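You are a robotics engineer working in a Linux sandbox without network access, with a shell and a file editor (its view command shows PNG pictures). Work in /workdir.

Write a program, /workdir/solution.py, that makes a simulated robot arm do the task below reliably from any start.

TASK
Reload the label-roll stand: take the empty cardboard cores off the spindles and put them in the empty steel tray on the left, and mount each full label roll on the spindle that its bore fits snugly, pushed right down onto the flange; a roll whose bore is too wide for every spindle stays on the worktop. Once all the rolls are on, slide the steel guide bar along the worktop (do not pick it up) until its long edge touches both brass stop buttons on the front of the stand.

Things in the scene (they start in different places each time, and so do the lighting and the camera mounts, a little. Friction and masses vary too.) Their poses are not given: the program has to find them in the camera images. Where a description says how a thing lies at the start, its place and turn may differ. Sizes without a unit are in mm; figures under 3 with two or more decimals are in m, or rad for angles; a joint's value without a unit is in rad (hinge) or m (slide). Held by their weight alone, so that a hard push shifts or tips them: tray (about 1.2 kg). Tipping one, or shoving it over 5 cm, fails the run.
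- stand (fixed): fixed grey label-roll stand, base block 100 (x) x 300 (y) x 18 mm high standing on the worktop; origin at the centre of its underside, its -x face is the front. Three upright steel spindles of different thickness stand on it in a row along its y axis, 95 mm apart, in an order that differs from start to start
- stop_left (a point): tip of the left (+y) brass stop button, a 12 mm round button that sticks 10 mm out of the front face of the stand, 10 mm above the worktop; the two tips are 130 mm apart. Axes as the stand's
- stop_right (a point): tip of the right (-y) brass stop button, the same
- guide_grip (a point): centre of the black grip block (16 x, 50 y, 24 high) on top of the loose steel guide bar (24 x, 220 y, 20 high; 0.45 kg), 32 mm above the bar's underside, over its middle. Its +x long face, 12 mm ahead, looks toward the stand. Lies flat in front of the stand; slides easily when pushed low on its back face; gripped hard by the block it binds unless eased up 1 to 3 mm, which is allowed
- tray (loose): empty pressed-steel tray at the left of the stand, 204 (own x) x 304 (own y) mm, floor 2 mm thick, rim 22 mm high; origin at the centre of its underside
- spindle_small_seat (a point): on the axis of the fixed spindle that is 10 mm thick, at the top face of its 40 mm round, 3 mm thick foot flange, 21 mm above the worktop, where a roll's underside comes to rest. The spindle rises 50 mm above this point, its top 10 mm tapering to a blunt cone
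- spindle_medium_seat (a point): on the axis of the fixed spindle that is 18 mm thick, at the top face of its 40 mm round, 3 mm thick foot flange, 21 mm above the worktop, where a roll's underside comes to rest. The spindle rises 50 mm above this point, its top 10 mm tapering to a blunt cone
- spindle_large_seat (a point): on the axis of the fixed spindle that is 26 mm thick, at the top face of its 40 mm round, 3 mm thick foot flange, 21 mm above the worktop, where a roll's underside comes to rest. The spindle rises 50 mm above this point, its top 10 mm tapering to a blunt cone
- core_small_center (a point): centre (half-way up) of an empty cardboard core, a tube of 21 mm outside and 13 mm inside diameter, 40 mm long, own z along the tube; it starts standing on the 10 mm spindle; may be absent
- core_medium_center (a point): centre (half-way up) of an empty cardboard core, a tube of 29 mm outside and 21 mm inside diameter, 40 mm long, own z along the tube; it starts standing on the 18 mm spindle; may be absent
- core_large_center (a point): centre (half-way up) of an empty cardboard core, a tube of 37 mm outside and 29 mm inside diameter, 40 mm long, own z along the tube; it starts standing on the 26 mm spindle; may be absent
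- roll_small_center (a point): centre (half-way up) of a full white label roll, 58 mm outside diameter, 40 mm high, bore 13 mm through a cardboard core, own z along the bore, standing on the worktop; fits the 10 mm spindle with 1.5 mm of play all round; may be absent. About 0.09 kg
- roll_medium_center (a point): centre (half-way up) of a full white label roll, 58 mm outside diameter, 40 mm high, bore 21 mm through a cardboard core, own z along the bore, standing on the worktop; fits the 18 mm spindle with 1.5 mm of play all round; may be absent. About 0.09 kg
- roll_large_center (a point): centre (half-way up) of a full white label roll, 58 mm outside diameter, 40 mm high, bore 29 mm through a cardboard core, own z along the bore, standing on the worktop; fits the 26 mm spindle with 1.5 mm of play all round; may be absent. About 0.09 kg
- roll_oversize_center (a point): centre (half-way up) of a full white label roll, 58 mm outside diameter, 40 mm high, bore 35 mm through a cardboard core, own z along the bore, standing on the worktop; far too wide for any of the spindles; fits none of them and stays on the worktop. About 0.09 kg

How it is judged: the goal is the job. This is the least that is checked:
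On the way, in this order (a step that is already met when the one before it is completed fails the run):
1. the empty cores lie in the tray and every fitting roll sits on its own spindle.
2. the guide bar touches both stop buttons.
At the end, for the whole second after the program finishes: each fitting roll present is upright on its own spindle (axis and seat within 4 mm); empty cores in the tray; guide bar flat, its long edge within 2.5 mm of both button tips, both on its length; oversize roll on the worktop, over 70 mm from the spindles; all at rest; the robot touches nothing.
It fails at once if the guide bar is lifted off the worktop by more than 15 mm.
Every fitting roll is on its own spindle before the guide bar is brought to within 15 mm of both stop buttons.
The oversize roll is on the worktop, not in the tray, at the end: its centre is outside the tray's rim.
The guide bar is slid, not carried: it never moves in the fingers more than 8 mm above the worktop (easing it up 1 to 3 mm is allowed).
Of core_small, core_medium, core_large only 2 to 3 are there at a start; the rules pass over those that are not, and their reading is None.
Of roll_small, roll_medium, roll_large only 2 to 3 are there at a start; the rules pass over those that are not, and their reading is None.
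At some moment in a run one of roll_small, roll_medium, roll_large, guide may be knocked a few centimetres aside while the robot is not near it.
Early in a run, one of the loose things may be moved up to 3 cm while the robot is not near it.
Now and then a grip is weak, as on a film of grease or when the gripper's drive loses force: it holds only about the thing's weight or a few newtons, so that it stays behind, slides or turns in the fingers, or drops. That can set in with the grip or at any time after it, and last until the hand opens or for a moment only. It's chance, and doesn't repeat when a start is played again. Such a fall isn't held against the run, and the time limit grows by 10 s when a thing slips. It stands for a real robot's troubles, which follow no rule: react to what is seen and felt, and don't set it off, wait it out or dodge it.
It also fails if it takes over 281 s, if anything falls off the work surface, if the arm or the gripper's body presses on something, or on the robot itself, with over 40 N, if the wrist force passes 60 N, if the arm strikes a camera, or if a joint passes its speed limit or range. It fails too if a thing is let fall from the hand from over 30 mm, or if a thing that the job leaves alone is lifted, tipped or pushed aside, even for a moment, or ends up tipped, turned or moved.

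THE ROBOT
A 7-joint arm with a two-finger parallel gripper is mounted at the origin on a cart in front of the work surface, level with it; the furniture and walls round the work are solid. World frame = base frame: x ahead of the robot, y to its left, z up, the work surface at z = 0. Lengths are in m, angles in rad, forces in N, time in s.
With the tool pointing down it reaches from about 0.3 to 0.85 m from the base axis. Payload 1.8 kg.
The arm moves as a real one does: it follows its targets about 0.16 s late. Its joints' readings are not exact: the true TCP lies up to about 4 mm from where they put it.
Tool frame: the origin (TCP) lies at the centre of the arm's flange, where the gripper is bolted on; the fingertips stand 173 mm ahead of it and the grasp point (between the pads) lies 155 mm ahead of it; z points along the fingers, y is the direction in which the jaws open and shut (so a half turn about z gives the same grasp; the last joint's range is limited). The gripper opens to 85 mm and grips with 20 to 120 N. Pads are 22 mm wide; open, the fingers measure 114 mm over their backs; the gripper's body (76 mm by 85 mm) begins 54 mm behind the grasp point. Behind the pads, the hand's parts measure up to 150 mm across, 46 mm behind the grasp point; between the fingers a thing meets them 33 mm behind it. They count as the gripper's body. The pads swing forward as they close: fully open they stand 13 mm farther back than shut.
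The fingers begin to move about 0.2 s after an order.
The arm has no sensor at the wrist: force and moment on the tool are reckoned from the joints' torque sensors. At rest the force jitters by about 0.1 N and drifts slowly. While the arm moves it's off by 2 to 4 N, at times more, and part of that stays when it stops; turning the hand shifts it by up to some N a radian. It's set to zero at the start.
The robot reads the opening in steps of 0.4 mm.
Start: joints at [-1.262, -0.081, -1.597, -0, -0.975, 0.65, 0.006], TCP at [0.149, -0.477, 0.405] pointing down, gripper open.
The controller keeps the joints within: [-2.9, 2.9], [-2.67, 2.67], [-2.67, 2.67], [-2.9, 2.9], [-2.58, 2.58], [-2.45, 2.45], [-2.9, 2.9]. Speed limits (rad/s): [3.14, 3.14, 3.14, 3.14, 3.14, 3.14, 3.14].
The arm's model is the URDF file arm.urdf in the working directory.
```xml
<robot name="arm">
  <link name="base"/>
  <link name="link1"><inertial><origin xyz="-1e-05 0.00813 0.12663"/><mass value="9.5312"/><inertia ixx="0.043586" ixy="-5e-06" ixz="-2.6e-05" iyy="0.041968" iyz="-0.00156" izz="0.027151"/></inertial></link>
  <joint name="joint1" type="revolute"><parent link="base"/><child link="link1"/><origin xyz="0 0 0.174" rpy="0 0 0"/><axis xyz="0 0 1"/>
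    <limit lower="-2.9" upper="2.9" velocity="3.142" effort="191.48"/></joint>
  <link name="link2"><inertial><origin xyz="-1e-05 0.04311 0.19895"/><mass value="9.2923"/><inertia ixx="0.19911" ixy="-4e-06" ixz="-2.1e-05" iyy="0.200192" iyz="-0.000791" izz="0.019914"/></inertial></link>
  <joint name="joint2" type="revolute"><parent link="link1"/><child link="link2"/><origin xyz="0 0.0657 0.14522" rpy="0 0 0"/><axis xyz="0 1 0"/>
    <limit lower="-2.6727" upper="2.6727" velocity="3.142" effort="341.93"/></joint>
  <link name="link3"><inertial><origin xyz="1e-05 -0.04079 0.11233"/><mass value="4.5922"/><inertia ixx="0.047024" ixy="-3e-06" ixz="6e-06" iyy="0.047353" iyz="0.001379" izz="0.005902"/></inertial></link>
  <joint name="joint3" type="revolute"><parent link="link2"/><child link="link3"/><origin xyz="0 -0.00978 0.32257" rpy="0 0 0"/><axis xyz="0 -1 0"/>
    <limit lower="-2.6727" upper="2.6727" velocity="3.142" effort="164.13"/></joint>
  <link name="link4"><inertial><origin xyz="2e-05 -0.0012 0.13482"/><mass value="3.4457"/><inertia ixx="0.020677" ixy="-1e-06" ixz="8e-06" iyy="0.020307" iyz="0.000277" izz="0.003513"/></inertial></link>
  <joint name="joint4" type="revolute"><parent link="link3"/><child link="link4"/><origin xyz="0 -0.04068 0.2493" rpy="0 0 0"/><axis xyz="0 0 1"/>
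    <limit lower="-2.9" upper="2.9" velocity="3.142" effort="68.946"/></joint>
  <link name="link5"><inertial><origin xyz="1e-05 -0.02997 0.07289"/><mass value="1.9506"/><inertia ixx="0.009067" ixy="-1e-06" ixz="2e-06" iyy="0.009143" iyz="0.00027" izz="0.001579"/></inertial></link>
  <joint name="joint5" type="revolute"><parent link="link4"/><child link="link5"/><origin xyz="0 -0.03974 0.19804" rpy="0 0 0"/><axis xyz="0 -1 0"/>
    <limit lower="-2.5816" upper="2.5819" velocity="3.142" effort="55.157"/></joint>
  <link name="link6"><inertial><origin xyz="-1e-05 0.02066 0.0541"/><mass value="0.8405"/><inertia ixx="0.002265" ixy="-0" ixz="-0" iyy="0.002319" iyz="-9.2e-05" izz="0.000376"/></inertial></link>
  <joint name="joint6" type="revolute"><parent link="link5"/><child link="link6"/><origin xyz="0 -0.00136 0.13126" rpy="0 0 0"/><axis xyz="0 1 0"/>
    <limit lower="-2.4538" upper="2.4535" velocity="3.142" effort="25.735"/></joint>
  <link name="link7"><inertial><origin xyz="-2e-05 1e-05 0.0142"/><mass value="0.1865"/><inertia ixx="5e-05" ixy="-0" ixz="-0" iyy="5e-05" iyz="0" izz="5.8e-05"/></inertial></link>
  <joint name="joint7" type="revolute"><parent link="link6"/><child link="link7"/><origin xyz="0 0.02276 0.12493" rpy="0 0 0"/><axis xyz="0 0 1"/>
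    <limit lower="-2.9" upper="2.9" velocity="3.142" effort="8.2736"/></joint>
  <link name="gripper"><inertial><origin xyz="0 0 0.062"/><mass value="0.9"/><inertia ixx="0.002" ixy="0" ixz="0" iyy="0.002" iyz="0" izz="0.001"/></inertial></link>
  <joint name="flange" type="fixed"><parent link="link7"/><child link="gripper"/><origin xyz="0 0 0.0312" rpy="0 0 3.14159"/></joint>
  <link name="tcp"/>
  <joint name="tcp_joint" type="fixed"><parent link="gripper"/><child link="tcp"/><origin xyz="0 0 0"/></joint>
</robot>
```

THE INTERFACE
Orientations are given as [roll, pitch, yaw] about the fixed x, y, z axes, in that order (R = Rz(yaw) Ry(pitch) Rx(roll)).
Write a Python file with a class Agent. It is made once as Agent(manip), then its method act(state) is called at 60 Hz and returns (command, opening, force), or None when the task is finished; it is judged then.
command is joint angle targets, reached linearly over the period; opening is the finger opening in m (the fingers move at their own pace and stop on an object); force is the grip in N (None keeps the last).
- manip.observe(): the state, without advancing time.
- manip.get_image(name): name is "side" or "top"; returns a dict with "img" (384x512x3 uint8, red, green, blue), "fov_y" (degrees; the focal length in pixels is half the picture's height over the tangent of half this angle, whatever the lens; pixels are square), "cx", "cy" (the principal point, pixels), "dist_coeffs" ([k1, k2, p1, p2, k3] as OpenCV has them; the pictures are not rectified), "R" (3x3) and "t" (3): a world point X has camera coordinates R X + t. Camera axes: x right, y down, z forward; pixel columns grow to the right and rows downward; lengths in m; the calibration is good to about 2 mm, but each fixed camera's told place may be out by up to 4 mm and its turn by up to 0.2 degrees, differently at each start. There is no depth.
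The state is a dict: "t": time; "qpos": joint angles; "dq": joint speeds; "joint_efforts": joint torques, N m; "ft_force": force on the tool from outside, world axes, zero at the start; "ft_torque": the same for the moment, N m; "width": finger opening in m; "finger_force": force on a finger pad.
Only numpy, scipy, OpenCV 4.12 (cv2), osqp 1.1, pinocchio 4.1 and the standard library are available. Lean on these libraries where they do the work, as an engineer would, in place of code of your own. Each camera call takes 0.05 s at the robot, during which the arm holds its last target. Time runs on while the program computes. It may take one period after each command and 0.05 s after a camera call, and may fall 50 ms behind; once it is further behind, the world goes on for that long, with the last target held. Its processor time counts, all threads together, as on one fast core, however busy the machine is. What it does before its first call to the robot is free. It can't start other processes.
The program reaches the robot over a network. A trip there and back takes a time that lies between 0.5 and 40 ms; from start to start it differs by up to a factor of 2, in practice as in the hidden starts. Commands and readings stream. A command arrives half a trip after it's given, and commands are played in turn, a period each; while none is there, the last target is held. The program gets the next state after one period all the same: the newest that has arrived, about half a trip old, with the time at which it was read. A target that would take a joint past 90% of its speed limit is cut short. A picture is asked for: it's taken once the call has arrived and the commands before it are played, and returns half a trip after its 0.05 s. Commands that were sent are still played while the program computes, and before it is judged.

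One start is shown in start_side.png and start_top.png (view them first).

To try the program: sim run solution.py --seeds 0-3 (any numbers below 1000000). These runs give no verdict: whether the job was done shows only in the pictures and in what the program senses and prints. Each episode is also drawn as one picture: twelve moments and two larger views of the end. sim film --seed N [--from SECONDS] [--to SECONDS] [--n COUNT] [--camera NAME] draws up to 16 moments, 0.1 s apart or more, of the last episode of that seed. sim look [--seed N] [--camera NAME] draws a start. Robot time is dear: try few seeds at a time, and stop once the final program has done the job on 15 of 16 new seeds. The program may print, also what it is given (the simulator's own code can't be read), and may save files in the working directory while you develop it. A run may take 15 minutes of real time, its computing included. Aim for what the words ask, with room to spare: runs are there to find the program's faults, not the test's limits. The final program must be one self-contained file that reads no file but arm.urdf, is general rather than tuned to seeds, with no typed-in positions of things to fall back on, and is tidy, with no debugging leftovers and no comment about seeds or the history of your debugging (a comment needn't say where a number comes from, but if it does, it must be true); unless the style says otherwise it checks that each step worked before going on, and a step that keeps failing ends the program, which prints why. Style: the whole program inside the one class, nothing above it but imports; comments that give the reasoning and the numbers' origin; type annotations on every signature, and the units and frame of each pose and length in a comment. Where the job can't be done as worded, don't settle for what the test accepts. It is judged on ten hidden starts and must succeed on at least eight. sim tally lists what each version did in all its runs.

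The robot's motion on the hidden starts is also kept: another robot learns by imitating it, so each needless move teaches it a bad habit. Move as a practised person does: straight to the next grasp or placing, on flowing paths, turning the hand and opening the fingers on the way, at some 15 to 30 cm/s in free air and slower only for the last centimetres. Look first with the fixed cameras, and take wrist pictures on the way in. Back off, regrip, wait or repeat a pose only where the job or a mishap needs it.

```bash
cd /workdir; ls -la; sim --help; nproc; python3 -V
```

View /workdir/start_side.png

View /workdir/start_top.png

```text
total 596
drwxr-xr-x  3 agent agent   4096 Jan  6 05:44 .
drwxr-xr-x 23 root  root    4096 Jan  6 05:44 ..
-rw-r--r--  1 agent agent   3490 Jan  1  1970 arm.urdf
drwxr-xr-x  2 agent agent   4096 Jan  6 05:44 pics
-rw-r--r--  1 agent agent 279936 Jan  1  1970 start_side.png
-rw-r--r--  1 agent agent 310613 Jan  1  1970 start_top.png
usage: sim [-h] {run,look,film,tally} ...

positional arguments:
  {run,look,film,tally}

options:
  -h, --help            show this help message and exit
4
Python 3.13.15
```

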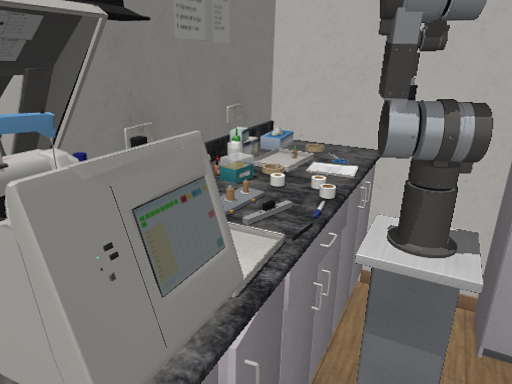

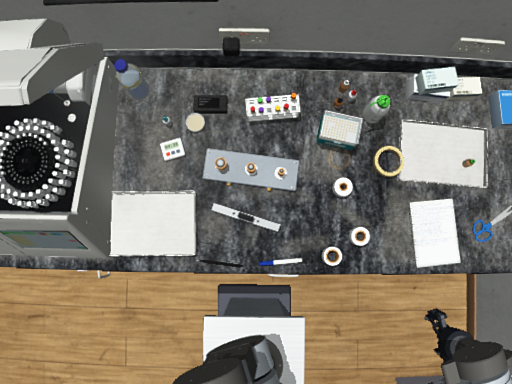

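```bash
cd /workdir; for c in run look film tally; do sim $c --help; done; ls pics; cat arm.urdf | head -5; python3 -c "import cv2,pinocchio,scipy;print(cv2.__version__,scipy.__version__)"; pip list 2>/dev/null
```

```bash
cd /workdir; sim look --seed 1; sim look --seed 2 --camera top; ls pics
```

```text
usage: sim run [-h] [--seeds SEEDS] [--film] program

positional arguments:
  program

options:
  -h, --help     show this help message and exit
  --seeds SEEDS
  --film
usage: sim look [-h] [--seed SEED] [--camera CAMERA]

options:
  -h, --help       show this help message and exit
  --seed SEED
  --camera CAMERA
usage: sim film [-h] [--seed SEED] [--from START] [--to STOP] [--n N]
                [--camera CAMERA]

options:
  -h, --help       show this help message and exit
  --seed SEED
  --from START
  --to STOP
  --n N
  --camera CAMERA
usage: sim tally [-h] [program]

positional arguments:
  program

options:
  -h, --help  show this help message and exit
<robot name="arm">
  <link name="base"/>
  <link name="link1"><inertial><origin xyz="-1e-05 0.00813 0.12663"/><mass value="9.5312"/><inertia ixx="0.043586" ixy="-5e-06" ixz="-2.6e-05" iyy="0.041968" iyz="-0.00156" izz="0.027151"/></inertial></link>
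  <joint name="joint1" type="revolute"><parent link="base"/><child link="link1"/><origin xyz="0 0 0.174" rpy="0 0 0"/><axis xyz="0 0 1"/>
    <limit lower="-2.9" upper="2.9" velocity="3.142" effort="191.48"/></joint>
4.12.0 1.16.1
```

```text
picture: /workdir/pics/look_1.png
picture: /workdir/pics/look_2.png
look_1.png
look_2.png
```

View /workdir/pics/look_1.png

View /workdir/pics/look_2.png

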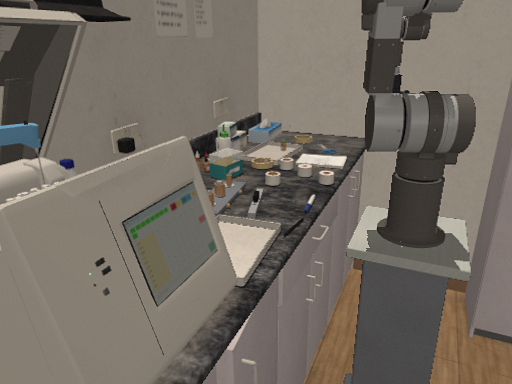

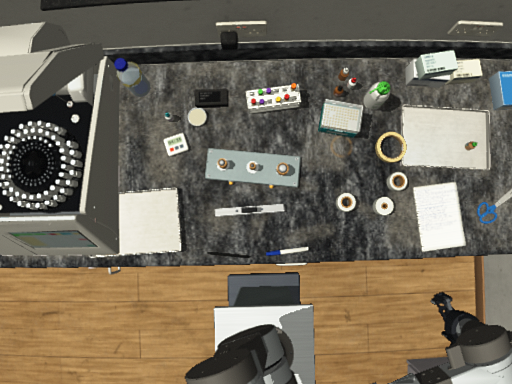

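```bash
cd /workdir; mkdir -p dev/cap; cat > dev/cap.py <<'E'
import numpy as np, pickle, time, os
class Agent:
    def __init__(s, manip):
        s.m=manip
    def act(s, st):
        d={'st':st,'top':[s.m.get_image('top') for _ in range(3)],'side':[s.m.get_image('side') for _ in range(2)]}
        print(st, s.m.observe()['t'])
        for k in('top','side'):
            c=d[k][0]; print(k,{a:b for a,b in c.items() if a!='img'}, -np.array(c['R']).T@np.array(c['t']))
        pickle.dump(d,open('/workdir/dev/cap/%d.pkl'%time.time_ns(),'wb'))
        return None
E
time sim run dev/cap.py --seeds 0-1; ls dev/cap pics
```

```text
seed 0: ran (1.56 s)
  peaks (forces smoothed over 0.04 s; joint_speed as a share of its limit): {'wrist_N': 0.12, 'joint_speed': 0.0}
  printed:
    {'t': 0.0, 'qpos': array([-1.26185901e+00, -7.55364471e-02, -1.59726258e+00,  1.32440139e-03,
           -9.77433722e-01,  6.50451500e-01,  6.20479647e-03]), 'dq': array([-0.00032739, -0.00042545,  0.00021044,  0.00069128, -0.00016447,
            0.00289045,  0.00020414]), 'joint_efforts': array([-2.01748821e-02, -3.43037737e+01,  4.68928843e+01, -1.74481988e+00,
            2.22373572e+00,  1.65146691e-02,  1.93080503e-02]), 'ft_force': array([0., 0., 0.]), 'ft_torque': array([-0.00335226, -0.00216837, -0.00504233]), 'finger_force': 0.0, 'width': 0.085428} 0.2583
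    top {'fov_y': 47.97804015798792, 'cx': 261.8104357277005, 'cy': 195.76529896804595, 'dist_coeffs': array([-0.12754252,  0.        ,  0.        ,  0.        ,  0.        ]), 'R': array([[ 0.00410333, -0.99999004,  0.00175768],
           [-0.99722966, -0.00422254, -0.07426426],
           [ 0.07427094, -0.00144808, -0.99723705]]), 't': array([0.00595769, 0.52268746, 1.33262766])} [0.42223948 0.01009445 1.3677522 ]
    side {'fov_y': 51.88223267200089, 'cx': 256.05815039911954, 'cy': 190.30608367555124, 'dist_coeffs': array([0.03125285, 0.        , 0.        , 0.        , 0.        ]), 'R': array([[-0.90764194, -0.41946605, -0.01530838],
           [-0.12926969,  0.3140401 , -0.940568  ],
           [ 0.39934379, -0.85172005, -0.33926021]]), 't': array([0.44741982, 0.12558611, 1.13701273])} [-0.03172751  1.11665489  0.51071473]
seed 1: ran (1.56 s)
  peaks (forces smoothed over 0.04 s; joint_speed as a share of its limit): {'wrist_N': 0.12, 'joint_speed': 0.0}
  printed:
    {'t': 0.0, 'qpos': array([-1.26185613e+00, -7.55338082e-02, -1.59726660e+00,  1.32153516e-03,
           -9.77432909e-01,  6.50459116e-01,  6.19910493e-03]), 'dq': array([-1.78440064e-04, -4.71735963e-05,  2.15376145e-03,  1.57245002e-03,
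           -3.66136665e-05,  2.11729145e-03,  4.95959912e-04]), 'joint_efforts': array([-1.73634376e-02, -3.42828539e+01,  4.69029412e+01, -1.71991718e+00,
            2.24237083e+00,  2.45493444e-02,  1.89805022e-02]), 'ft_force': array([0., 0., 0.]), 'ft_torque': array([ 0.00497583, -0.01138446,  0.00336821]), 'finger_force': 0.0, 'width': 0.085428} 0.2583
    top {'fov_y': 47.97804015798792, 'cx': 261.8104357277005, 'cy': 195.76529896804595, 'dist_coeffs': array([-0.12754252,  0.        ,  0.        ,  0.        ,  0.        ]), 'R': array([[-0.0193724 , -0.99978851,  0.00690313],
           [-0.99858502,  0.01900616, -0.04966613],
           [ 0.04952442, -0.00785551, -0.99874202]]), 't': array([-0.00254923,  0.49170144,  1.34210627])} [ 4.24489265e-01 -1.35111205e-03  1.36485643e+00]
    side {'fov_y': 51.88223267200089, 'cx': 256.05815039911954, 'cy': 190.30608367555124, 'dist_coeffs': array([0.03125285, 0.        , 0.        , 0.        , 0.        ]), 'R': array([[-0.91456003, -0.40436735, -0.00818527],
           [-0.13884593,  0.33290815, -0.93268107],
           [ 0.37987072, -0.85185633, -0.36060925]]), 't': array([0.44502192, 0.12230416, 1.15350215])} [-0.014201    1.12185439  0.53367694]
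2 run
dev/cap:
1799214320689470650.pkl
1799214321830654538.pkl

pics:
look_1.png
look_2.png

real	0m8.949s
user	0m0.032s
sys	0m0.012s
```

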